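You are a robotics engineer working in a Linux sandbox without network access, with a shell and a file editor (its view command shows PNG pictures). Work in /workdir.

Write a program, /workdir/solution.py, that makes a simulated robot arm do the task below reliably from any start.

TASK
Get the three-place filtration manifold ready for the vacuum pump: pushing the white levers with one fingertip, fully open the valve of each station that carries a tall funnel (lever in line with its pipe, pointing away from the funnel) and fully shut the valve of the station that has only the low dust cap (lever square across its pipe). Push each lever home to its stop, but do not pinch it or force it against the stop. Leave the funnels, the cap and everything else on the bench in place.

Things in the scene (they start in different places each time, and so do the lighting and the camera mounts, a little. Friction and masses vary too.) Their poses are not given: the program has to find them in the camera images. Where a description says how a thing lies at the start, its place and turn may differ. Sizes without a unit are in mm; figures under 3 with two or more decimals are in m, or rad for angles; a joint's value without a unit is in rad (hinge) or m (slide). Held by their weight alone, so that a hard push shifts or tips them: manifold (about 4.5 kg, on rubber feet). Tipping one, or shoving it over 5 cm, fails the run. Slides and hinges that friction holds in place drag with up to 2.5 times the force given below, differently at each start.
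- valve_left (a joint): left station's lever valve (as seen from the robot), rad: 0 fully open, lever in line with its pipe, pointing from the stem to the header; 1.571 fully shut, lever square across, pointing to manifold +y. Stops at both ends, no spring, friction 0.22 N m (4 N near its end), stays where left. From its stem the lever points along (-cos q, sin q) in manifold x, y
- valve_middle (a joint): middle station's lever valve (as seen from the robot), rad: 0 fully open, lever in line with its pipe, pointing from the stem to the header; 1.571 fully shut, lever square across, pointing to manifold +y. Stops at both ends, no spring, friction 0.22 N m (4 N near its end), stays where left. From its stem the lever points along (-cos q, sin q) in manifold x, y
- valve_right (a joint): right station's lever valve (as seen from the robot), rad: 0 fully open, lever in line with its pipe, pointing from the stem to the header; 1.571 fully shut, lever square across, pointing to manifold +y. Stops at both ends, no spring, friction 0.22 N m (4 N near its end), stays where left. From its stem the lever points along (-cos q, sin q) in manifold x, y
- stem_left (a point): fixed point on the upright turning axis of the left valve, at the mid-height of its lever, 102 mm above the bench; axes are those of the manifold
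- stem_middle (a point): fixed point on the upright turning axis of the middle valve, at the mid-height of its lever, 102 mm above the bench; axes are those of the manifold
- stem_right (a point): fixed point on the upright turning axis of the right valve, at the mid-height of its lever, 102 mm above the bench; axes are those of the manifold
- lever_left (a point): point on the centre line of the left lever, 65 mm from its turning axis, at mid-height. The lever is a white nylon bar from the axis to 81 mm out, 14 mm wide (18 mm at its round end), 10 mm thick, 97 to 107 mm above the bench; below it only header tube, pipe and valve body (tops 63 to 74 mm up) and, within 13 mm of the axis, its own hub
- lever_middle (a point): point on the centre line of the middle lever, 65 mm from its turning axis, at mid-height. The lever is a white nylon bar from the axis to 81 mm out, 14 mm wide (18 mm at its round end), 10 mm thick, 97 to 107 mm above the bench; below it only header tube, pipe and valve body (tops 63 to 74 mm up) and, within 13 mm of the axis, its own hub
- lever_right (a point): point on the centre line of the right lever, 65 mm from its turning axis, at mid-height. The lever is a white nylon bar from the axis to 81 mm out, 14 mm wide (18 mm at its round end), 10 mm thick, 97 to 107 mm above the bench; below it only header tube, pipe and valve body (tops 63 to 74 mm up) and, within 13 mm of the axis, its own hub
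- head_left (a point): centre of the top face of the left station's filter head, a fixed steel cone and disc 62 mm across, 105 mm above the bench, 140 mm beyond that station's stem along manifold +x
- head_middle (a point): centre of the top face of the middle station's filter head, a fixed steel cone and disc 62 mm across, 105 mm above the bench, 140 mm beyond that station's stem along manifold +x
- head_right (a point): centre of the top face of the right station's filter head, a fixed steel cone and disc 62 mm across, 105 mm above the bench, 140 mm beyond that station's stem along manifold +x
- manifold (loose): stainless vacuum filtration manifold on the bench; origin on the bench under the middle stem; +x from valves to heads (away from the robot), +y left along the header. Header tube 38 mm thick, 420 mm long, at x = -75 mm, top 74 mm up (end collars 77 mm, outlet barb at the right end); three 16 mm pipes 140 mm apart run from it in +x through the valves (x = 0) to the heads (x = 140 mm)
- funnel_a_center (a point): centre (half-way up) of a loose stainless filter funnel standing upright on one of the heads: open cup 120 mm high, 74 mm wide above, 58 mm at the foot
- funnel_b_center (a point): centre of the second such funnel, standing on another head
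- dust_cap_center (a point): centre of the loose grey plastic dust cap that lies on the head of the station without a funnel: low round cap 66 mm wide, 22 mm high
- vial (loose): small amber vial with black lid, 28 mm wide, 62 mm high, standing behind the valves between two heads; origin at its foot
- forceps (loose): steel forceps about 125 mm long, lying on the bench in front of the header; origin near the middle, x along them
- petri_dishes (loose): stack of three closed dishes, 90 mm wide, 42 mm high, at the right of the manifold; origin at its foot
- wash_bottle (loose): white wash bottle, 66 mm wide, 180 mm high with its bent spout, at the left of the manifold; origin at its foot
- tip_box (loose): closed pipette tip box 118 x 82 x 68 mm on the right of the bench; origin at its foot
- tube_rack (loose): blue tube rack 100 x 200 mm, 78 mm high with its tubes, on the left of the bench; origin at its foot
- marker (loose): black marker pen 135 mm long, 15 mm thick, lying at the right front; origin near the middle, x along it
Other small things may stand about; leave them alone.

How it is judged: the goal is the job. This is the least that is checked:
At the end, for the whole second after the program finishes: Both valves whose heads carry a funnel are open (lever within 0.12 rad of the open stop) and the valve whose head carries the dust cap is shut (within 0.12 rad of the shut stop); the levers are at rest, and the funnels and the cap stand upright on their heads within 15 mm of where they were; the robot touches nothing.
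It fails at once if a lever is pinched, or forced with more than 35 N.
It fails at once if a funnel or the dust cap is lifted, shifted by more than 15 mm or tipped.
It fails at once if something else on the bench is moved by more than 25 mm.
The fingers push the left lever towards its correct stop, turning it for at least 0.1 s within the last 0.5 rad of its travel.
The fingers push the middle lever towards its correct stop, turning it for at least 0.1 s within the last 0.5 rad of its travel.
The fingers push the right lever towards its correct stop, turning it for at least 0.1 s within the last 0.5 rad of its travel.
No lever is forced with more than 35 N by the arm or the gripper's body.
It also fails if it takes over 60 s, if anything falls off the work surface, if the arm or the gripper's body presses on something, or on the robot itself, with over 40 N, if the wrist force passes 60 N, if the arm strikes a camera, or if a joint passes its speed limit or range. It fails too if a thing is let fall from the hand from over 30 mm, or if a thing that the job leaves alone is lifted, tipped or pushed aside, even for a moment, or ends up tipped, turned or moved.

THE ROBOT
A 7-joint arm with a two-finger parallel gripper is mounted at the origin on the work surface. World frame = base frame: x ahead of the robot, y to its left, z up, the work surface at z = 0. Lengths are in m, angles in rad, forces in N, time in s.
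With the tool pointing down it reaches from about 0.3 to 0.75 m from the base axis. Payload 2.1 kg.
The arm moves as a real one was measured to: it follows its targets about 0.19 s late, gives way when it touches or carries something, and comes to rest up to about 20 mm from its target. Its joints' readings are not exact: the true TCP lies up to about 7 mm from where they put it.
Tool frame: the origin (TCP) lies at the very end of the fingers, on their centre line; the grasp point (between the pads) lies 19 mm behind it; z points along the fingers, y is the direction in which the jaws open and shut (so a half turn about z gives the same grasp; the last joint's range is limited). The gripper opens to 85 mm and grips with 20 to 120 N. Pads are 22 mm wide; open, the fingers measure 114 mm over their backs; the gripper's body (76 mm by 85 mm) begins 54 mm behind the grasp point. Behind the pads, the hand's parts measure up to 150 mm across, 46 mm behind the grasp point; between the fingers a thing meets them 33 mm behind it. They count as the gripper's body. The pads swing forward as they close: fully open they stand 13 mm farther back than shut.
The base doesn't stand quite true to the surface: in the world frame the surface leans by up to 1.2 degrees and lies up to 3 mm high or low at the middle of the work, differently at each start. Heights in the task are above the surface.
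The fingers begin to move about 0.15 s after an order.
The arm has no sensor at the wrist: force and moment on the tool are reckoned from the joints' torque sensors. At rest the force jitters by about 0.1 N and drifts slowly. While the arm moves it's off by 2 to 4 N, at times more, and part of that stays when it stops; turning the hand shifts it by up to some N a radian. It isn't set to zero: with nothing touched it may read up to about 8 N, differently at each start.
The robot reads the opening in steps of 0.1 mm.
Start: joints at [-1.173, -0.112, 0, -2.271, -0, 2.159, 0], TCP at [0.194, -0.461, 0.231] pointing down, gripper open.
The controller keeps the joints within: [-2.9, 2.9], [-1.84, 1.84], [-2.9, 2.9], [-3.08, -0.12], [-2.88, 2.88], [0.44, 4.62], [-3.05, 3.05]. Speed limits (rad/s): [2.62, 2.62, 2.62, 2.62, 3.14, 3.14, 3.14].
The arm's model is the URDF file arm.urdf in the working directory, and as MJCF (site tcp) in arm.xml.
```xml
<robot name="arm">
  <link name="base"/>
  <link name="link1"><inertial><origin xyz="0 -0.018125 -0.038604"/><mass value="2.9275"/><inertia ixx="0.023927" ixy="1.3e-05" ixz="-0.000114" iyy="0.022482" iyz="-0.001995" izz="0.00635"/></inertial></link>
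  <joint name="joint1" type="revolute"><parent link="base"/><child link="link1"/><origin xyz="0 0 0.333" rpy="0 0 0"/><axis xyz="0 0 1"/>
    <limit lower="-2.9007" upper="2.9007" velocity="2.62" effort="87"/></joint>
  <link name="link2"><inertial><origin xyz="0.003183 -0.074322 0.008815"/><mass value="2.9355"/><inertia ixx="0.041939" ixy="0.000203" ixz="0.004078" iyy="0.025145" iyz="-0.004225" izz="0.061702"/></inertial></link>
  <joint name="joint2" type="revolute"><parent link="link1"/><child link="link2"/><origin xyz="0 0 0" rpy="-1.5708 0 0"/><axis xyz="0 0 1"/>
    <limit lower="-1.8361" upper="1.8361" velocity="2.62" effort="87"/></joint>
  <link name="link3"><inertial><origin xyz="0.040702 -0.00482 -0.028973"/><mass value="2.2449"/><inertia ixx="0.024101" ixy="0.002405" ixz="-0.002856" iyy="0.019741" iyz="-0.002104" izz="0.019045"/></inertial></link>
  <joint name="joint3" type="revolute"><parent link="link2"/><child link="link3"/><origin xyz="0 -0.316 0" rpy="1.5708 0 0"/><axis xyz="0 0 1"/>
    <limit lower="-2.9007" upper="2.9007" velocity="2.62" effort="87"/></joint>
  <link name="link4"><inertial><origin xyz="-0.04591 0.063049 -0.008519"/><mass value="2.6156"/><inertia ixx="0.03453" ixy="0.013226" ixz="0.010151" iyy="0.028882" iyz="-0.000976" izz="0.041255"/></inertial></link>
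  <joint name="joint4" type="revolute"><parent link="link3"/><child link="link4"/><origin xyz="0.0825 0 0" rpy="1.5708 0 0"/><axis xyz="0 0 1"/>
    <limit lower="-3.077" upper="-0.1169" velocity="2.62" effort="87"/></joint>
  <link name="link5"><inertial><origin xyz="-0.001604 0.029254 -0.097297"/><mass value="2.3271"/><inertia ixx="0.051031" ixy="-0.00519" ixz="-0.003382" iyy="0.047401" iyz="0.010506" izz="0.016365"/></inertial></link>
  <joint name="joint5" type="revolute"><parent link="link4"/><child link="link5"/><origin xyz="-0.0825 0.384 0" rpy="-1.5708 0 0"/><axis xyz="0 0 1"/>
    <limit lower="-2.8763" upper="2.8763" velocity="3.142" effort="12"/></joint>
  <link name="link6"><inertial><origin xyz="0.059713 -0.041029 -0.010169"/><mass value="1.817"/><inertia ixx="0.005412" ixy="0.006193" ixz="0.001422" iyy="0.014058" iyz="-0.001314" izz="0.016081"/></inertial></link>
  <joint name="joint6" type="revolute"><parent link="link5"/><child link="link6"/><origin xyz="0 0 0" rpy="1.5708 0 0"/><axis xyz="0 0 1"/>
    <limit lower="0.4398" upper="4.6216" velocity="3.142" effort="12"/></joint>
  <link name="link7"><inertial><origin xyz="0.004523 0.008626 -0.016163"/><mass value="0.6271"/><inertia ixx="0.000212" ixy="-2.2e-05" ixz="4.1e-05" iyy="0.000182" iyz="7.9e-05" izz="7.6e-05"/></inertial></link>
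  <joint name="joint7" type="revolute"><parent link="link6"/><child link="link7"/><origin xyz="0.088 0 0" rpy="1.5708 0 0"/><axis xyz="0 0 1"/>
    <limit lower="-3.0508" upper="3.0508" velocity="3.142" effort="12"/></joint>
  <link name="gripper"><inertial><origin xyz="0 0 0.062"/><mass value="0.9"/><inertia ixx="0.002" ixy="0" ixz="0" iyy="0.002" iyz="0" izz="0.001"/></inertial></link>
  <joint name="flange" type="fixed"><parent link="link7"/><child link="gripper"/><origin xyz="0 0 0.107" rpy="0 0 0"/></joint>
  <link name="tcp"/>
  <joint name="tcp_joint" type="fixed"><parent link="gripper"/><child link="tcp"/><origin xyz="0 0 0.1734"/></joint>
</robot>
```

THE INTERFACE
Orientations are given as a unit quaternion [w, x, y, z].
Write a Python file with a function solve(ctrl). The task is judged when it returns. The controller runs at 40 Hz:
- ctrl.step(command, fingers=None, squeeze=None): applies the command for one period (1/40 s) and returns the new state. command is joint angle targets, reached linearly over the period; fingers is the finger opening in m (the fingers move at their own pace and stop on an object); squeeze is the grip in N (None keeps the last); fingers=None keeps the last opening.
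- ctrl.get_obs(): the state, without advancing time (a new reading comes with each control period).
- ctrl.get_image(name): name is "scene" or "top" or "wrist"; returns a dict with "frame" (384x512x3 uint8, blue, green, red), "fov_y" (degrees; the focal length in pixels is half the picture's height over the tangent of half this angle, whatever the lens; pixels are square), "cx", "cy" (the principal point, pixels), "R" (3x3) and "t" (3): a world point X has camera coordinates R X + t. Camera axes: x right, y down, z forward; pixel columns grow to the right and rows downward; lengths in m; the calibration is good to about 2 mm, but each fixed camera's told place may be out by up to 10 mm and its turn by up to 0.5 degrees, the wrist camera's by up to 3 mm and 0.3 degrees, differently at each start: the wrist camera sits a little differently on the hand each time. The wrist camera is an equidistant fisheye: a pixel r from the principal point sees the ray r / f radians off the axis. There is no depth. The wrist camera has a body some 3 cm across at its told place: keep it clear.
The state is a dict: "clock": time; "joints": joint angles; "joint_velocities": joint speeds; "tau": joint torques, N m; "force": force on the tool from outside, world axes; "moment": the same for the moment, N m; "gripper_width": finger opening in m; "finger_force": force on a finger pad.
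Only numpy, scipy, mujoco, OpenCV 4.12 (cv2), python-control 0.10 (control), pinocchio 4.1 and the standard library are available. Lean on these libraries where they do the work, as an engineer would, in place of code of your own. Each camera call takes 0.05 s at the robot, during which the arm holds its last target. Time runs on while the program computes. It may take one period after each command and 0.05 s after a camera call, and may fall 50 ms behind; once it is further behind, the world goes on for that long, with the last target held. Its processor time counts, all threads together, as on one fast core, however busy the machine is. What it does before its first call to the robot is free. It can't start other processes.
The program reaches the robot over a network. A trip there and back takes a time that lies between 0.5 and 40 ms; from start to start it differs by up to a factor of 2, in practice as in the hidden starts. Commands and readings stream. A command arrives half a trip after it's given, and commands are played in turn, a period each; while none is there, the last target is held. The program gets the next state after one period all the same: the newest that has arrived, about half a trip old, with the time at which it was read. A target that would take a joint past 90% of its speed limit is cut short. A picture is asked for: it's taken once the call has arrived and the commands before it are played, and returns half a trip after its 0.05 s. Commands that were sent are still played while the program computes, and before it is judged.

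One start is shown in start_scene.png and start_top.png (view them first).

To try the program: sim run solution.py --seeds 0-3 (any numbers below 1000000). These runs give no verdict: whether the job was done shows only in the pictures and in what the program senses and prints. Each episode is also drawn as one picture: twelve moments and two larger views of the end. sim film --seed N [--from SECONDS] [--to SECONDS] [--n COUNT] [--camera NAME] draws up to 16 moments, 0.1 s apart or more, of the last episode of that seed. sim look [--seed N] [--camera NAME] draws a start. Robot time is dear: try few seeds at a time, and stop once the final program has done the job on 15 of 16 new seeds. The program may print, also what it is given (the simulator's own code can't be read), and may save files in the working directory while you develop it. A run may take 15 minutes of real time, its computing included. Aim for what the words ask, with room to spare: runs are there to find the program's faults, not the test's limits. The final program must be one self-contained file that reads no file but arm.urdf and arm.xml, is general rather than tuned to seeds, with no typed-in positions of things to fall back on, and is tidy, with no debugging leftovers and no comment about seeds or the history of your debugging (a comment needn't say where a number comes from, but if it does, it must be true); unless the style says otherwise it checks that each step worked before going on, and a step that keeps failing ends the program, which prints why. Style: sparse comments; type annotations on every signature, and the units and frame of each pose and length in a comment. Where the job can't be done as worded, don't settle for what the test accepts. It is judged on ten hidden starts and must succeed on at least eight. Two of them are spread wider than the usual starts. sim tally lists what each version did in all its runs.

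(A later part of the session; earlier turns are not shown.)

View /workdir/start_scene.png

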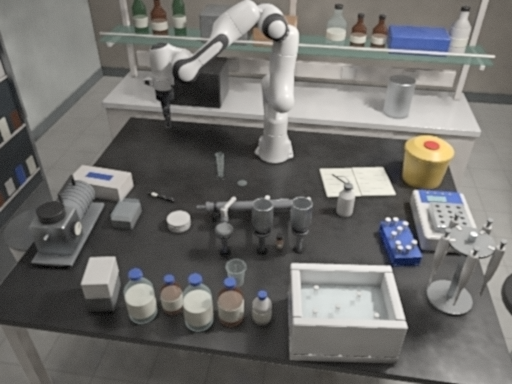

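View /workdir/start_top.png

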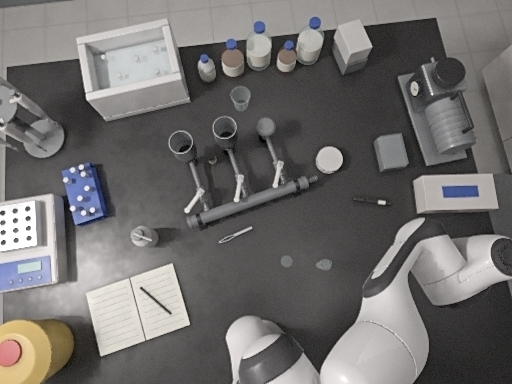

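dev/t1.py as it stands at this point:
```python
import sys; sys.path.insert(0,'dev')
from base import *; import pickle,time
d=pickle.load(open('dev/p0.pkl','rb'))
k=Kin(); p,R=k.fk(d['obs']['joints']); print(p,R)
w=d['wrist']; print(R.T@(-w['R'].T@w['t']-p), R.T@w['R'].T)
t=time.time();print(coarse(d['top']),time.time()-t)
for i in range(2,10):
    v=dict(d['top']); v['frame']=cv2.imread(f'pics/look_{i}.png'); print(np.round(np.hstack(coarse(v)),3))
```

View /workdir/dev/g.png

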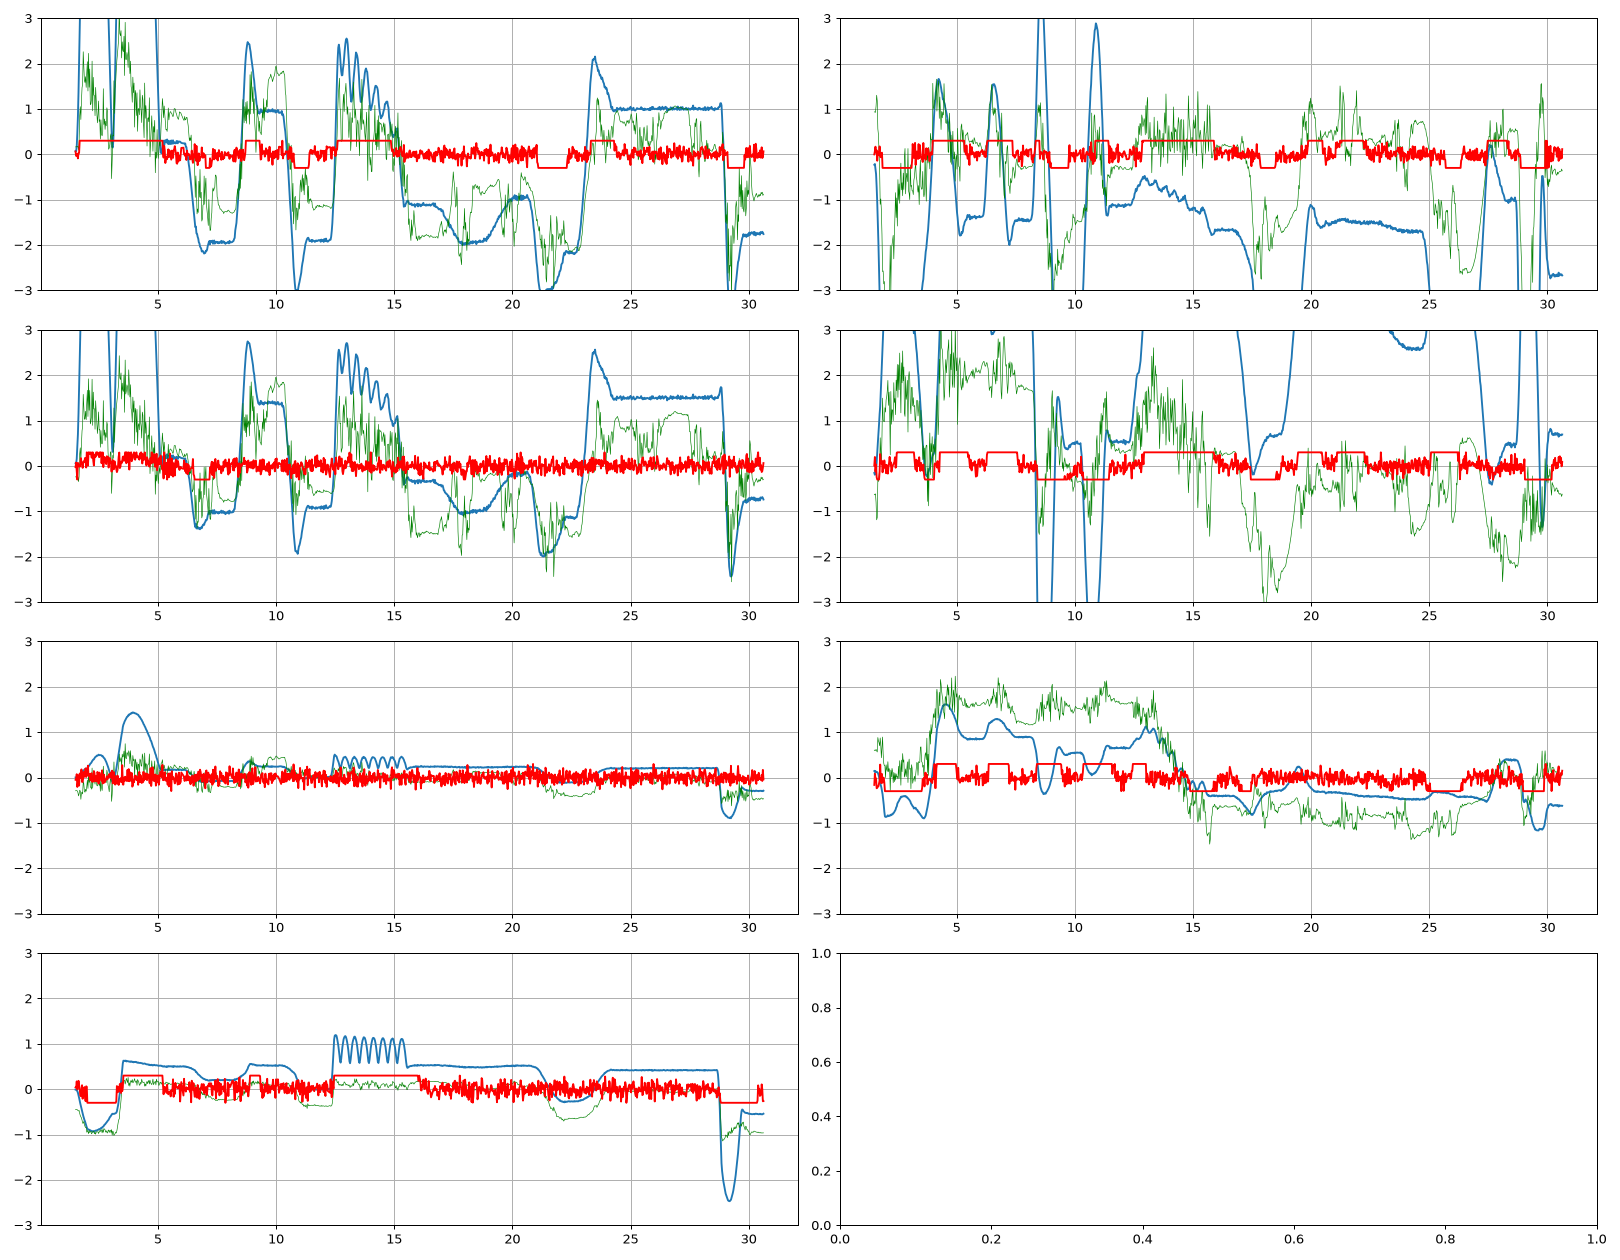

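```bash
cd /workdir; python -c "
import cv2,numpy as np,pickle
d=pickle.load(open('dev/p1.pkl','rb'));V=[v['frame'] for v in d['views']]
z=lambda im,s:cv2.resize(im,None,fx=s,fy=s,interpolation=cv2.INTER_CUBIC)
a=z(V[2][150:300,70:470],4); b=np.hstack([z(V[4][0:200,280:400],4),z(V[4][180:380,130:330],4),z(V[3][180:380,60:140],4)])
cv2.imwrite('dev/m.png',np.vstack([a,b]))"
```

View /workdir/dev/m.png

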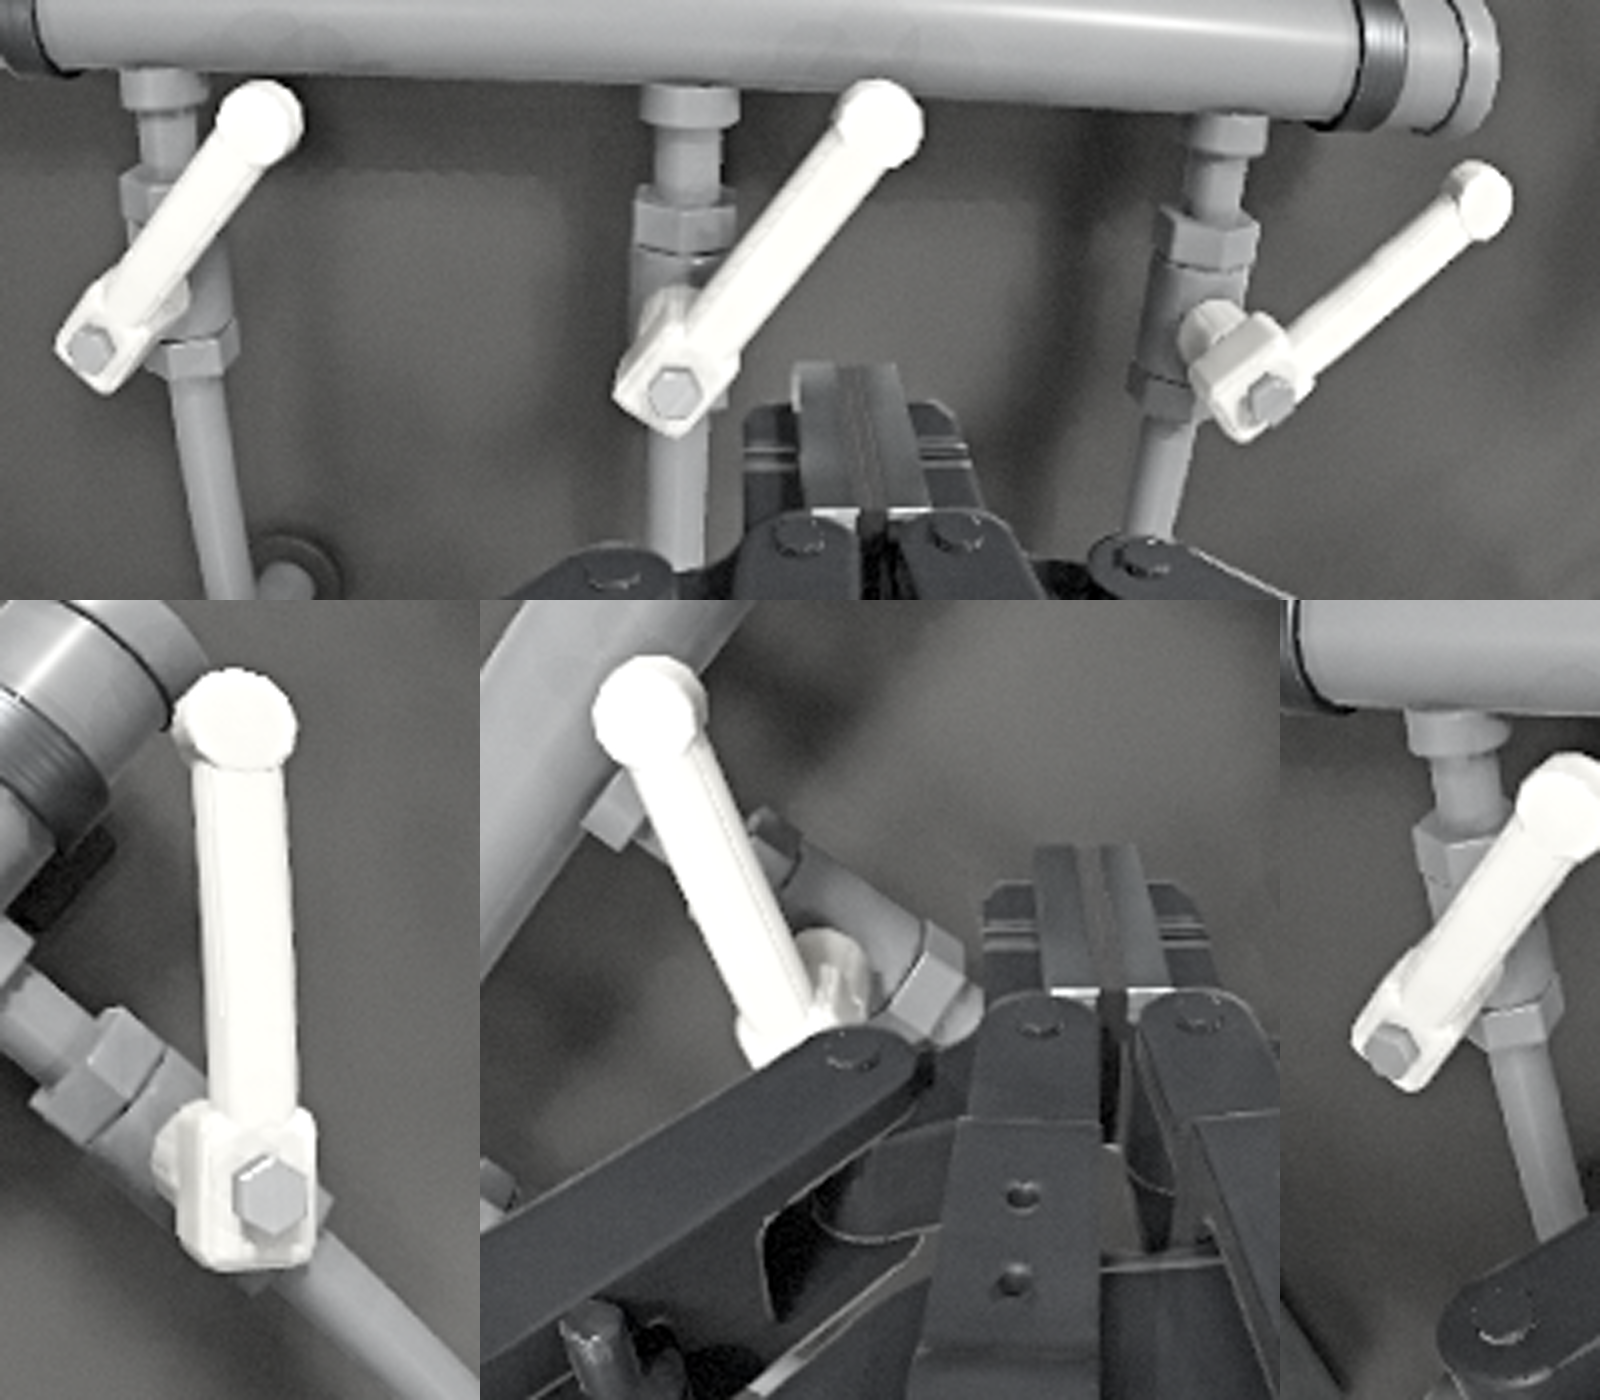

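```bash
cd /workdir; cat > solution.py <<'E'
"""Set the three lever valves of a filtration manifold: open under a funnel, shut under the dust cap.

Lengths are in m, angles in rad, forces in N. "World" is the robot's base frame. "Manifold" has its
origin on the bench under the middle stem, +x towards the heads and +y left along the header.
"""
from __future__ import annotations

from collections import deque
from dataclasses import dataclass
from typing import Any

import cv2
import mujoco
import numpy as np
from scipy.optimize import least_squares
from scipy.spatial.transform import Rotation

Array = np.ndarray

NAMES = ("left", "middle", "right")
STATION_Y = (0.14, 0.0, -0.14)  # m, manifold y of the stems
OPEN, SHUT = 0.0, np.pi / 2  # rad, lever angles at the stops
LEVER_Z = 0.102  # m, manifold z of a lever's mid-height
LEVER_HALF_WIDTH, LEVER_HALF_THICKNESS = 0.007, 0.005  # m
KNOB_REACH, KNOB_RADIUS = 0.072, 0.009  # m, the lever's round end: centre from the stem, radius
HEAD_X = 0.14  # m, manifold x of the heads
RIM_Z, RIM_RADIUS = 0.225, 0.036  # m, a funnel's rim: manifold z, radius at mid-wall

PUSH_REACH = 0.066  # m, from the stem along the lever to the fingertip
PUSH_OFFSET = KNOB_RADIUS + 0.013  # m, from the lever's centre line to the TCP when they touch
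PUSH_Z, CLEAR_Z = 0.088, 0.140  # m, manifold z of the TCP: beside a lever, and above the levers
LOOK_AT = np.array([0.0, 0.03, 0.23])  # m, manifold frame: TCP when the wrist camera looks
TRANSIT_Z = 0.32  # m, world z of the TCP over the rest of the bench
RUN_UP = 0.19  # rad about the stem, gap between finger and lever on the way down and up
SWEEP_RATE, CREEP_RATE = 0.6, 0.18  # rad/s about the stem
CREEP_ZONE, OVERRUN = 0.14, 0.30  # rad before the stop, and the most the target may pass it by
STOP_FORCE, MAX_FORCE, BUMP_FORCE = 4.0, 20.0, 10.0  # N: over the drag; in all; in free motion
HOME_TOLERANCE = 0.05  # rad
ATTEMPTS = 3
LAST_START = 49.0  # s, latest clock at which a push still fits in the time allowed

DT = 1 / 40  # s
LAG_STEPS = 8  # periods by which the arm follows its targets


class Failure(Exception):
    """A step did not work."""


@dataclass
class Camera:
    """One picture with its calibration."""

    shot: dict[str, Any]
    fisheye: bool

    @property
    def position(self) -> Array:  # m, world
        return -np.asarray(self.shot["R"]).T @ np.asarray(self.shot["t"])

    def whiteness(self, points: Array) -> Array:
        """Darkest colour channel at a grid of points (rows x columns x 3; m, world)."""
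        shot = self.shot
        local = points @ np.asarray(shot["R"]).T + np.asarray(shot["t"])
        focal = shot["frame"].shape[0] / 2 / np.tan(np.radians(shot["fov_y"]) / 2)
        off_axis = np.maximum(np.linalg.norm(local[..., :2], axis=-1), 1e-9)
        scale = np.arctan2(off_axis, local[..., 2]) / off_axis if self.fisheye else 1 / local[..., 2]
        pixels = focal * scale[..., None] * local[..., :2] + (shot["cx"], shot["cy"])
        image = shot["frame"].min(axis=2).astype(np.float32)
        return cv2.remap(image, pixels.astype(np.float32), None, cv2.INTER_LINEAR)


@dataclass
class Manifold:
    """Pose of the manifold and the angles of its levers."""

    origin: Array  # m, world
    turn: Array  # rad, world: roll, pitch, yaw
    levers: Array  # rad, left to right

    @property
    def yaw(self) -> float:  # rad, world
        return float(self.turn[2])

    @property
    def axes(self) -> Array:  # the manifold's axes as columns, world
        return Rotation.from_euler("xyz", self.turn).as_matrix()

    def to_world(self, points: Array) -> Array:  # m, manifold to world
        return self.origin + points @ self.axes.T

    def lever_frame(self, station: int, angle: float) -> tuple[Array, Array]:
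        """Stem (m, world), and as world rows: along the lever, its way when shutting, up."""
        c, s = np.cos(angle), np.sin(angle)
        rows = np.array([[-c, s, 0.0], [s, c, 0.0], [0.0, 0.0, 1.0]]) @ self.axes.T
        return self.to_world(np.array([0.0, STATION_Y[station], LEVER_Z])), rows


def bar_response(plane: Array, angle: float, cell: float) -> Array:
    """How much each cell (m wide) of a plan view looks like the stem of a lever at this angle."""
    half = int(0.092 / cell)
    x, y = np.mgrid[-half:half + 1, -half:half + 1] * cell
    along = -x * np.cos(angle) + y * np.sin(angle)
    across = x * np.sin(angle) + y * np.cos(angle)
    distance = np.hypot(along - np.clip(along, -0.002, KNOB_REACH + 0.002), across)
    core, surround = distance < 0.005, (distance > 0.011) & (distance < 0.017)
    third = np.digitize(along, (0.025, 0.05))
    contrasts = []
    for part in range(3):
        for side in (across > 0, across <= 0):
            inside, outside = core & (third == part), surround & (third == part) & side
            kernel = inside / inside.sum() - outside / outside.sum()
            contrasts.append(cv2.filter2D(plane, -1, kernel.astype(np.float32)))
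    return (np.min(contrasts, axis=0) + np.mean(contrasts, axis=0)) / 2


def search_levers(camera: Camera, around: Manifold, extent: tuple[float, float], max_turn: float) -> Manifold:
    """Find three white bars in a row within +-extent (m) and +-max_turn (rad) of a frame."""
    cell = 0.003  # m
    xs, ys = (np.arange(-half, half, cell) for half in extent)
    grid = np.stack(np.meshgrid(xs, ys, [LEVER_Z], indexing="ij"), axis=-1)[:, :, 0]
    plane = camera.whiteness(around.to_world(grid))
    angles = np.arange(OPEN - max_turn - 0.1, SHUT + max_turn + 0.1, 0.07)
    responses = np.array([bar_response(plane, angle, cell) for angle in angles])

    best_score, best = 0.0, None
    for turn in np.arange(-max_turn, max_turn, 0.015):
        allowed = (angles + turn > OPEN - 0.1) & (angles + turn < SHUT + 0.1)
        strongest = responses[allowed].max(axis=0)
        shifts = np.outer(STATION_Y, (-np.sin(turn), np.cos(turn))) / cell
        stems = [cv2.warpAffine(strongest, np.array([[1, 0, -j], [0, 1, -i]]), plane.shape[::-1])
                 for i, j in shifts]
        score = (np.mean(stems, axis=0) + np.min(stems, axis=0)) / 2
        peak = np.unravel_index(score.argmax(), score.shape)
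        if score[peak] > best_score:
            cells = np.clip(np.rint(peak + shifts).astype(int), 0, np.array(plane.shape) - 1)
            levers = [angles[allowed][responses[allowed, i, j].argmax()] + turn for i, j in cells]
            origin = around.to_world(grid[peak] * (1, 1, 0))
            best_score, best = score[peak], Manifold(origin, around.turn + (0, 0, turn), np.array(levers))
    if best is None or best_score < 30:
        raise Failure(f"no row of three levers in view (contrast {best_score:.0f})")
    return best


def lever_outline(manifold: Manifold) -> tuple[Array, Array]:
    """Points (m) and outward normals on the three levers' outlines at mid-height, world."""
    arc = np.linspace(-2.0, 2.0, 17)
    radial = np.column_stack([np.cos(arc), np.sin(arc), np.zeros_like(arc)])
    points, normals = [radial * KNOB_RADIUS + (KNOB_REACH, 0, 0)], [radial]
    for side in (-1, 1):
        points.append(np.linspace((0.024, side * LEVER_HALF_WIDTH, 0), (0.058, side * LEVER_HALF_WIDTH, 0), 12))
        normals.append(np.tile((0, side, 0), (12, 1)))
    frames = [manifold.lever_frame(station, angle) for station, angle in enumerate(manifold.levers)]
    return (np.vstack([stem + np.vstack(points) @ rows for stem, rows in frames]),
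            np.vstack([np.vstack(normals) @ rows for _, rows in frames]))


def edge_misfit(state: Array, eye: Array, rays: Array, strength: Array) -> Array:
    """Distances (mm) from the levers' silhouettes to sight rays from the eye (m, world), then priors."""
    manifold = Manifold(state[:3], state[3:6], state[6:9])
    swell, depth_share = state[9:]
    points, normals = lever_outline(manifold)
    up = manifold.axes[:, 2]
    slopes = rays / (rays @ up)[:, None]
    seen = eye + slopes * ((points - eye) @ up)[:, None]
    flank = depth_share * LEVER_HALF_THICKNESS * np.abs(np.sum(slopes * normals, axis=1))
    gaps = np.sum((seen - points) * normals, axis=1) - flank - swell
    return np.r_[1000 * gaps * strength, state[3:5] / 0.025, swell / 0.001, (depth_share - 0.8) / 0.3]


def fit_levers(camera: Camera, rough: Manifold) -> Manifold:
    """Fit the manifold's pose, height included, and the lever angles to the levers' edges."""
    state = np.r_[rough.origin, rough.turn, rough.levers, 0.0, 0.8]
    eye = camera.position
    for window in (0.008, 0.005, 0.003):  # m, either side of the expected edge
        points, normals = lever_outline(Manifold(state[:3], state[3:6], state[6:9]))
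        offsets = np.arange(-window, window, 0.0002) + 0.001
        probes = points[:, None] + offsets[None, :, None] * normals[:, None]
        profiles = cv2.GaussianBlur(camera.whiteness(probes), (0, 1), 3, borderType=cv2.BORDER_REPLICATE)
        fall = -np.gradient(profiles, axis=1) * profiles
        rays = probes[np.arange(len(points)), fall.argmax(axis=1)] - eye
        strength = np.clip(fall.max(axis=1) / np.median(fall.max(axis=1)), 0, 1)
        state = least_squares(edge_misfit, state, args=(eye, rays, strength), loss="cauchy",
                              f_scale=window * 150, x_scale="jac", max_nfev=15).x
    gaps = edge_misfit(state, eye, rays, np.ones(len(rays)))[:len(rays)]
    matched = (np.abs(gaps) < 1.0).reshape(3, -1).mean(axis=1)
    if matched.min() < 0.6 or abs(state[2]) > 0.025:
        raise Failure(f"the levers' edges do not fit (matched {matched.round(2)}, bench at {state[2]:.3f} m)")
    return Manifold(state[:3], state[3:6], state[6:9])


def rim_contrast(camera: Camera, manifold: Manifold, station: int) -> float:
    """How clearly a thin bright ring shows where a funnel on this station would have its rim."""
    arc = np.linspace(0, 2 * np.pi, 48, endpoint=False)
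    circle = np.column_stack([np.cos(arc), np.sin(arc), np.zeros_like(arc)])
    slack = np.mgrid[-8:9, -8:9, 0:1].reshape(3, -1).T * 0.0015
    centres = slack + (HEAD_X, STATION_Y[station], RIM_Z)
    inner, ring, outer = (camera.whiteness(manifold.to_world(centres[:, None] + circle * (RIM_RADIUS + step)))
                          for step in (-0.006, 0.0, 0.006))
    return float(np.median(ring - np.maximum(inner, outer), axis=1).max())


def choose_stops(camera: Camera, manifold: Manifold) -> list[float]:
    """The stop (rad) that each lever belongs at: shut where there is no funnel, otherwise open."""
    rims = np.array([rim_contrast(camera, manifold, station) for station in range(3)])
    cap, weaker_funnel, _ = np.argsort(rims)
    if rims[weaker_funnel] < 2 * max(rims[cap], 3.0):
        raise Failure(f"cannot tell the funnels from the cap (rim contrasts {rims.round(0)})")
    return [SHUT if station == cap else OPEN for station in range(3)]


class Arm:
    """Moves the shut, downward-pointing hand. A pose is TCP x, y, z (m) and yaw (rad), world."""

    def __init__(self, ctrl: Any) -> None:
        self.model = mujoco.MjModel.from_xml_path("arm.xml")
        self.data = mujoco.MjData(self.model)
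        self.ctrl = ctrl
        self.obs = ctrl.get_obs()
        self.command = np.array(self.obs["joints"])
        position, axes = self.forward(self.command)
        self.target = np.r_[position, np.arctan2(axes[1, 0], axes[0, 0])]
        self.history = deque([self.target] * LAG_STEPS, maxlen=LAG_STEPS)
        self.forces = deque([np.array(self.obs["force"])], maxlen=5)
        self.trim = np.zeros(6)  # m and rad, world: integral action against friction and load

    @property
    def position(self) -> Array:  # m, world
        return self.forward(self.obs["joints"])[0]

    @property
    def force(self) -> Array:  # N, world, smoothed, with the sensor's offset
        return np.mean(self.forces, axis=0)

    @staticmethod
    def pointing_down(yaw: float) -> Rotation:
        return Rotation.from_euler("xz", (np.pi, yaw))

    def forward(self, joints: Array) -> tuple[Array, Array]:
        """TCP position (m) and axes, world."""
        self.data.qpos[:] = joints
        mujoco.mj_kinematics(self.model, self.data)
        site = self.data.site("tcp")
        return site.xpos.copy(), site.xmat.reshape(3, 3).copy()

    def error(self, joints: Array, position: Array, turn: Rotation) -> Array:
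        """Shift (m) and rotation vector (rad) from the TCP at these joints to a placement, world."""
        at, axes = self.forward(joints)
        return np.r_[position - at, (turn * Rotation.from_matrix(axes.T)).as_rotvec()]

    def inverse(self, position: Array, turn: Rotation) -> Array:
        """Joints near the last command for a TCP placement (m, world), with joint 3 held."""
        joints, free = self.command.copy(), [0, 1, 3, 4, 5, 6]
        jacobian = np.zeros((6, 7))
        for _ in range(3):
            error = self.error(joints, position, turn)
            mujoco.mj_comPos(self.model, self.data)
            mujoco.mj_jacSite(self.model, self.data, jacobian[:3], jacobian[3:], self.model.site("tcp").id)
            part = jacobian[:, free]
            joints[free] += np.linalg.solve(part.T @ part + 1e-4 * np.eye(6), part.T @ error)
        return np.clip(joints, self.model.jnt_range[:, 0] + 0.02, self.model.jnt_range[:, 1] - 0.02)

    def step(self, pose: Array, yielding: Array | None = None) -> None:
        """Track a pose for one period, with no integral action along the world direction `yielding`."""
        due = self.history[0]
        error = self.error(self.obs["joints"], due[:3], self.pointing_down(due[3]))
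        if yielding is not None:
            error[:3] -= yielding * (yielding @ error[:3])
        limit = np.repeat((0.035, 0.1), 3)
        self.trim = np.clip(self.trim + DT * np.repeat((3.5, 1.5), 3) * error, -limit, limit)
        turn = Rotation.from_rotvec(self.trim[3:]) * self.pointing_down(pose[3])
        self.command = self.inverse(pose[:3] + self.trim[:3], turn)
        self.obs = self.ctrl.step(self.command, fingers=0.0, squeeze=20.0)
        self.target = pose
        self.history.append(pose)
        self.forces.append(np.array(self.obs["force"]))

    def move(self, pose: Array, speed: float, guarded: bool = True) -> None:
        """Go straight to a pose at a mean speed (m/s); when guarded, fail on meeting something."""
        start, unloaded = self.target, self.force
        duration = max(np.linalg.norm(pose[:3] - start[:3]) / speed, abs(pose[3] - start[3]) / 1.1, 0.4)
        for phase in np.linspace(0, np.pi, int(duration / DT) + 1)[1:]:
            self.step(start + (pose - start) * (1 - np.cos(phase)) / 2)
            if guarded and np.linalg.norm(self.force - unloaded) > BUMP_FORCE:
                raise Failure("the hand met something on its way")

    def settle(self, tolerance: float) -> None:
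        """Hold the target until the TCP is within the tolerance (m) of it and nearly still."""
        for count in range(int(2.5 / DT)):
            before = self.position
            self.step(self.target)
            still = np.linalg.norm(self.position - before) < 0.012 * DT
            if count >= LAG_STEPS and still and np.linalg.norm(self.position - self.target[:3]) < tolerance:
                return
        raise Failure("the hand did not reach its target")

    def picture(self, name: str) -> Camera:
        return Camera(self.ctrl.get_image(name), fisheye=name == "wrist")


def push_pose(manifold: Manifold, station: int, angle: float, way: float, height: float) -> Array:
    """Hand pose with one finger's back on a lever at this angle; way is +1 to shut it, -1 to open it."""
    stem, rows = manifold.lever_frame(station, angle)
    return np.r_[stem + (PUSH_REACH, -way * PUSH_OFFSET, height - LEVER_Z) @ rows, manifold.yaw - angle]


def finger_angle(arm: Arm, manifold: Manifold, station: int, way: float) -> float:
    """Angle (rad) that a lever touching the finger has now."""
    stem, rows = manifold.lever_frame(station, OPEN)
    along, across, _ = rows @ (arm.position - stem)
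    return float(np.arctan2(across, along) + way * np.arcsin(min(PUSH_OFFSET / np.hypot(along, across), 1.0)))


def sweep_to_stop(arm: Arm, manifold: Manifold, station: int, angle: float, stop: float, way: float) -> None:
    """Carry the finger round the stem from this angle (rad) until the stop is felt."""
    unloaded, rate = arm.force, 0.0
    drags = deque([0.0], maxlen=12)
    while (remaining := way * (stop - angle)) > -OVERRUN:
        wanted = np.clip(CREEP_RATE + 2.5 * (remaining - CREEP_ZONE), CREEP_RATE, SWEEP_RATE)
        rate = min(wanted, rate + 1.5 * DT)
        angle += way * rate * DT
        heading = way * manifold.lever_frame(station, angle)[1][1]
        near_stop = way * (stop - finger_angle(arm, manifold, station, way)) < CREEP_ZONE
        arm.step(push_pose(manifold, station, angle, way, PUSH_Z), heading if near_stop else None)
        load = arm.force - unloaded
        if np.linalg.norm(load) > MAX_FORCE:
            raise Failure("the lever resists too much")
        if not near_stop:
            drags.append(-load @ heading)
        elif -load @ heading > max(np.median(drags), 3.0) + STOP_FORCE:
            return


def push_lever(arm: Arm, manifold: Manifold, station: int, stop: float) -> None:
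    """Lower the finger behind a lever, push it to its stop, then back off and rise."""
    way = 1.0 if stop == SHUT else -1.0
    start = manifold.levers[station] - way * RUN_UP
    arm.move(push_pose(manifold, station, start, way, CLEAR_Z), speed=0.16)
    arm.settle(0.003)
    try:
        arm.move(push_pose(manifold, station, start, way, PUSH_Z), speed=0.06)
        arm.settle(0.004)
        sweep_to_stop(arm, manifold, station, start, stop, way)
    finally:
        behind = finger_angle(arm, manifold, station, way) - way * RUN_UP
        if way * (behind - start) < 0:
            behind = start
        arm.move(push_pose(manifold, station, behind, way, PUSH_Z), speed=0.07, guarded=False)
        for _ in range(LAG_STEPS):
            arm.step(arm.target)
        arm.move(push_pose(manifold, station, behind, way, CLEAR_Z + 0.01), speed=0.1, guarded=False)


def inspect(arm: Arm, manifold: Manifold) -> Manifold:
    """Measure the manifold and its levers with the wrist camera, from another spot if one fails."""
    for shift in ((0, 0, 0), (0.01, -0.03, 0.03), (0.01, 0.03, 0.05)):  # m, manifold frame
        arm.move(np.r_[manifold.to_world(LOOK_AT + shift), manifold.yaw], speed=0.16, guarded=False)
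        arm.settle(0.008)
        camera = arm.picture("wrist")
        try:
            return fit_levers(camera, search_levers(camera, manifold, (0.13, 0.28), 0.07))
        except Failure as failure:
            print(f"wrist view: {failure}")
    raise Failure("the wrist camera cannot measure the levers")


def survey(arm: Arm) -> tuple[Manifold, list[float]]:
    """Find the manifold within the arm's reach, and each lever's stop, with the top camera."""
    reach = Manifold(np.array([0.525, 0.0, 0.0]), np.zeros(3), np.zeros(3))
    for _ in range(ATTEMPTS):
        camera = arm.picture("top")
        try:
            manifold = search_levers(camera, reach, (0.33, 0.5), 0.9)
            return manifold, choose_stops(camera, manifold)
        except Failure as failure:
            print(f"top view: {failure}")
    raise Failure("the top camera cannot make out the manifold")


def set_valve(arm: Arm, manifold: Manifold, station: int, stop: float) -> Manifold:
    """Push one lever until the wrist camera sees it at its stop; returns the latest measurement."""
    for _ in range(ATTEMPTS):
        if arm.obs["clock"] > LAST_START:
            raise Failure(f"no time left for the {NAMES[station]} valve")
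        try:
            push_lever(arm, manifold, station, stop)
        except Failure as failure:
            print(f"{NAMES[station]} valve: {failure}")
        manifold = inspect(arm, manifold)
        miss = abs(manifold.levers[station] - stop)
        print(f"{NAMES[station]} valve: {miss:.3f} rad from {'shut' if stop == SHUT else 'open'}")
        if miss < HOME_TOLERANCE:
            return manifold
    raise Failure(f"the {NAMES[station]} lever does not reach its stop")


def solve(ctrl: Any) -> None:
    arm = Arm(ctrl)
    try:
        manifold, stops = survey(arm)
        arm.move(np.r_[arm.target[:2], TRANSIT_Z, arm.target[3]], speed=0.15, guarded=False)
        arm.move(np.r_[manifold.to_world(LOOK_AT)[:2], TRANSIT_Z, manifold.yaw], speed=0.28, guarded=False)
        manifold = inspect(arm, manifold)
        for station, stop in enumerate(stops):
            manifold = set_valve(arm, manifold, station, stop)
        if np.abs(manifold.levers - stops).max() > 1.5 * HOME_TOLERANCE:
            raise Failure(f"a lever has left its stop (angles {manifold.levers.round(2)} rad)")
        print("all three valves are set")
    except Failure as failure:
        print(f"stopped: {failure}")
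E
for s in $(seq 10 49); do sim look --seed $s --camera top >/dev/null; done
cat > dev/t3.py <<'E'
import sys; sys.path.insert(0,'.')
from solution import *; import pickle,time,glob
np.set_printoptions(precision=4,suppress=True,linewidth=200)
d=pickle.load(open('dev/p1.pkl','rb'))
reach = Manifold(np.array([0.525, 0.0, 0.0]), np.zeros(3), np.zeros(3))
c=Camera(d['top'],False); t=time.process_time(); m=search_levers(c,reach,(0.33,0.5),0.9); print(m,time.process_time()-t,choose_stops(c,m))
for v in d['views']:
    c=Camera(v,True); t=time.process_time()
    try:
        r=search_levers(c,m,(0.13,0.28),0.07); t1=time.process_time(); print('  ',r); print(fit_levers(c,r),t1-t,time.process_time()-t1)
    except Failure as e: print(e)
for i in range(2,50):
    v=dict(d['top']); v['frame']=cv2.imread(f'pics/look_{i}.png'); c=Camera(v,False)
    try:
        m=search_levers(c,reach,(0.33,0.5),0.9); print(i,m.origin,round(m.yaw,2),m.levers,np.round([rim_contrast(c,m,s) for s in range(3)]))
    except Failure as e: print(i,e)
E
python dev/t3.py
```

```text
Manifold(origin=array([ 0.534, -0.116,  0.   ]), turn=array([ 0.   ,  0.   , -0.465]), levers=array([0.915, 0.635, 0.705])) 3.0442851600000003 [0.0, 0.0, 1.5707963267948966]
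   Manifold(origin=array([ 0.5232, -0.1285,  0.    ]), turn=array([ 0.  ,  0.  , -0.49]), levers=array([0.855, 0.645, 0.715]))
Manifold(origin=array([ 0.5224, -0.1262, -0.0016]), turn=array([-0.0163,  0.0007, -0.5059]), levers=array([0.8376, 0.6009, 0.7106])) 0.3536436629999997 0.13750499600000055
   Manifold(origin=array([ 0.5232, -0.1285,  0.    ]), turn=array([ 0.  ,  0.  , -0.49]), levers=array([0.855, 0.645, 0.715]))
Manifold(origin=array([ 0.5227, -0.1246, -0.0014]), turn=array([-0.0165,  0.0016, -0.5046]), levers=array([0.8359, 0.5986, 0.708 ])) 0.3515635269999997 0.14843096199999994
   Manifold(origin=array([ 0.5246, -0.1258,  0.    ]), turn=array([ 0.   ,  0.   , -0.475]), levers=array([0.94, 0.66, 0.73]))
Manifold(origin=array([ 0.5241, -0.1208, -0.0013]), turn=array([-0.0142,  0.0016, -0.5011]), levers=array([0.8278, 0.5936, 0.7098])) 0.35571817800000005 0.15929756900000047
   Manifold(origin=array([ 0.5233, -0.1084,  0.    ]), turn=array([ 0.  ,  0.  , -0.49]), levers=array([0.785, 0.505, 0.715]))
Manifold(origin=array([ 0.5256, -0.1177, -0.0016]), turn=array([-0.0111, -0.0004, -0.5014]), levers=array([0.8133, 0.5816, 0.7065])) 0.35491222899999997 0.20522352500000007
   Manifold(origin=array([ 0.5166, -0.1017,  0.    ]), turn=array([ 0.   ,  0.   , -0.535]), levers=array([0.81, 0.53, 0.74]))
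the levers' edges do not fit (matched [0.71 0.61 0.29], bench at -0.006 m)
   Manifold(origin=array([ 0.5232, -0.1285,  0.    ]), turn=array([ 0.  ,  0.  , -0.49]), levers=array([0.855, 0.645, 0.715]))
Manifold(origin=array([ 0.5227, -0.1251, -0.0009]), turn=array([-0.0171,  0.0004, -0.5062]), levers=array([0.8269, 0.5961, 0.7115])) 0.3560971360000007 0.1466440579999997
2 [ 0.513 -0.062  0.   ] 0.18 [0.44 0.58 1.07] [41. -1. 44.]
3 [ 0.483 -0.131  0.   ] -0.1 [0.785 1.205 0.995] [-0. 44. 40.]
4 [ 0.54  -0.041  0.   ] -0.19 [0.905 0.975 0.625] [-1. 62. 54.]
5 [ 0.492 -0.14   0.   ] -0.06 [1.11 0.9  0.55] [-0. 37. 33.]
6 [0.555 0.145 0.   ] 0.18 [0.79 1.   0.37] [48. 56. -0.]
7 [ 0.48  -0.086  0.   ] 0.03 [0.5  1.13 0.78] [-0. 51. 54.]
8 [ 0.534 -0.068  0.   ] -0.19 [0.905 1.255 0.555] [-1. 62. 63.]
9 [0.486 0.1   0.   ] 0.0 [0.96 0.96 0.96] [-1. 79. 76.]
10 [0.558 0.043 0.   ] -0.45 [0.51 1.14 0.51] [-0. 49. 47.]
11 [ 0.504 -0.086  0.   ] -0.09 [1.15 0.87 1.29] [48.  0. 46.]
12 [0.555 0.055 0.   ] 0.0 [1.24 0.61 0.54] [60. -0. 60.]
13 [ 0.573 -0.077  0.   ] -0.42 [1.1  0.75 0.54] [50. 48. -1.]
14 [0.525 0.07  0.   ] 0.11 [1.205 0.575 0.715] [-0. 77. 97.]
15 [0.57  0.061 0.   ] 0.03 [0.85 1.27 0.71] [57. 62. -0.]
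16 [ 0.486 -0.047  0.   ] -0.1 [0.575 0.715 0.645] [63.  0. 53.]
17 [ 0.51  -0.164  0.   ] -0.49 [0.955 0.325 0.465] [48. -1. 50.]
18 [ 0.552 -0.062  0.   ] -0.04 [0.985 0.915 0.985] [59. -0. 56.]
19 [ 0.54  -0.011  0.   ] -0.75 [0.77 0.98 1.26] [60. -0. 68.]
20 [0.525 0.016 0.   ] -0.33 [0.35 0.63 0.42] [-1. 71. 63.]
21 [0.519 0.118 0.   ] 0.11 [0.505 1.205 0.575] [-1. 71. 85.]
22 [ 0.486 -0.14   0.   ] -0.3 [0.66 1.15 0.66] [97. 74. -0.]
23 [ 0.555 -0.056  0.   ] -0.48 [0.9  0.9  1.04] [87. -1. 37.]
24 [ 0.495 -0.098  0.   ] 0.0 [0.61 0.61 0.47] [62. 49.  0.]
25 [ 0.585 -0.026  0.   ] 0.09 [1.26 0.77 0.49] [52. 53.  0.]
26 [0.51  0.052 0.   ] 0.27 [0.67 1.23 0.6 ] [49. -0. 42.]
27 [ 0.552 -0.059  0.   ] -0.49 [0.605 1.025 0.745] [82. -0. 54.]
28 [0.522 0.019 0.   ] 0.02 [0.835 0.345 0.485] [-0. 72. 74.]
29 [ 0.528 -0.08   0.   ] -0.37 [0.375 1.215 1.215] [87. -0. 52.]
30 [ 0.528 -0.026  0.   ] 0.08 [0.825 1.175 0.895] [60.  0. 62.]
31 [ 0.564 -0.023  0.   ] 0.05 [0.305 1.145 1.215] [ 0. 58. 42.]
32 [ 0.579 -0.026  0.   ] 0.09 [0.49 0.35 0.49] [-0. 55. 51.]
33 [0.579 0.067 0.   ] 0.06 [0.81 0.74 0.67] [-0. 51. 52.]
34 [ 0.552 -0.032  0.   ] -0.15 [0.46 0.74 1.16] [47. 44. -0.]
35 [0.558 0.061 0.   ] 0.26 [0.935 0.865 0.375] [44. 44. -0.]
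36 [ 0.477 -0.113  0.   ] -0.31 [0.785 0.575 0.995] [82. -0. 68.]
37 [ 0.534 -0.077  0.   ] -0.21 [0.96 0.4  0.61] [34. 43. -1.]
38 [ 0.498 -0.107  0.   ] -0.15 [0.74 0.53 1.09] [71. -0. 48.]
39 [0.519 0.115 0.   ] -0.15 [1.3  1.02 0.46] [-0. 70. -1.]
40 [0.495 0.112 0.   ] 0.2 [1.085 1.085 0.525] [54. 39. -0.]
41 [ 0.561 -0.002  0.   ] 0.39 [1.07 0.44 0.58] [88. -0. 83.]
42 [ 0.51  -0.077  0.   ] -0.22 [0.735 1.015 0.315] [53. -1. 52.]
43 [ 0.546 -0.131  0.   ] 0.47 [1.215 1.075 0.795] [52. 56. -0.]
44 [ 0.492 -0.107  0.   ] 0.05 [1.215 0.795 0.515] [-0. 53. 43.]
45 [ 0.534 -0.065  0.   ] 0.27 [1.16 0.88 0.39] [48. -1. 46.]
46 [ 0.528 -0.032  0.   ] 0.24 [0.43 0.71 0.64] [65. 62. -0.]
47 [ 0.567 -0.062  0.   ] -0.15 [1.02 1.16 0.46] [119.  -0.  63.]
48 [ 0.483 -0.062  0.   ] -0.18 [0.99 0.99 0.57] [73. 56.  0.]
49 [0.576 0.088 0.   ] 0.23 [1.115 0.835 1.185] [86. 94. -0.]
```

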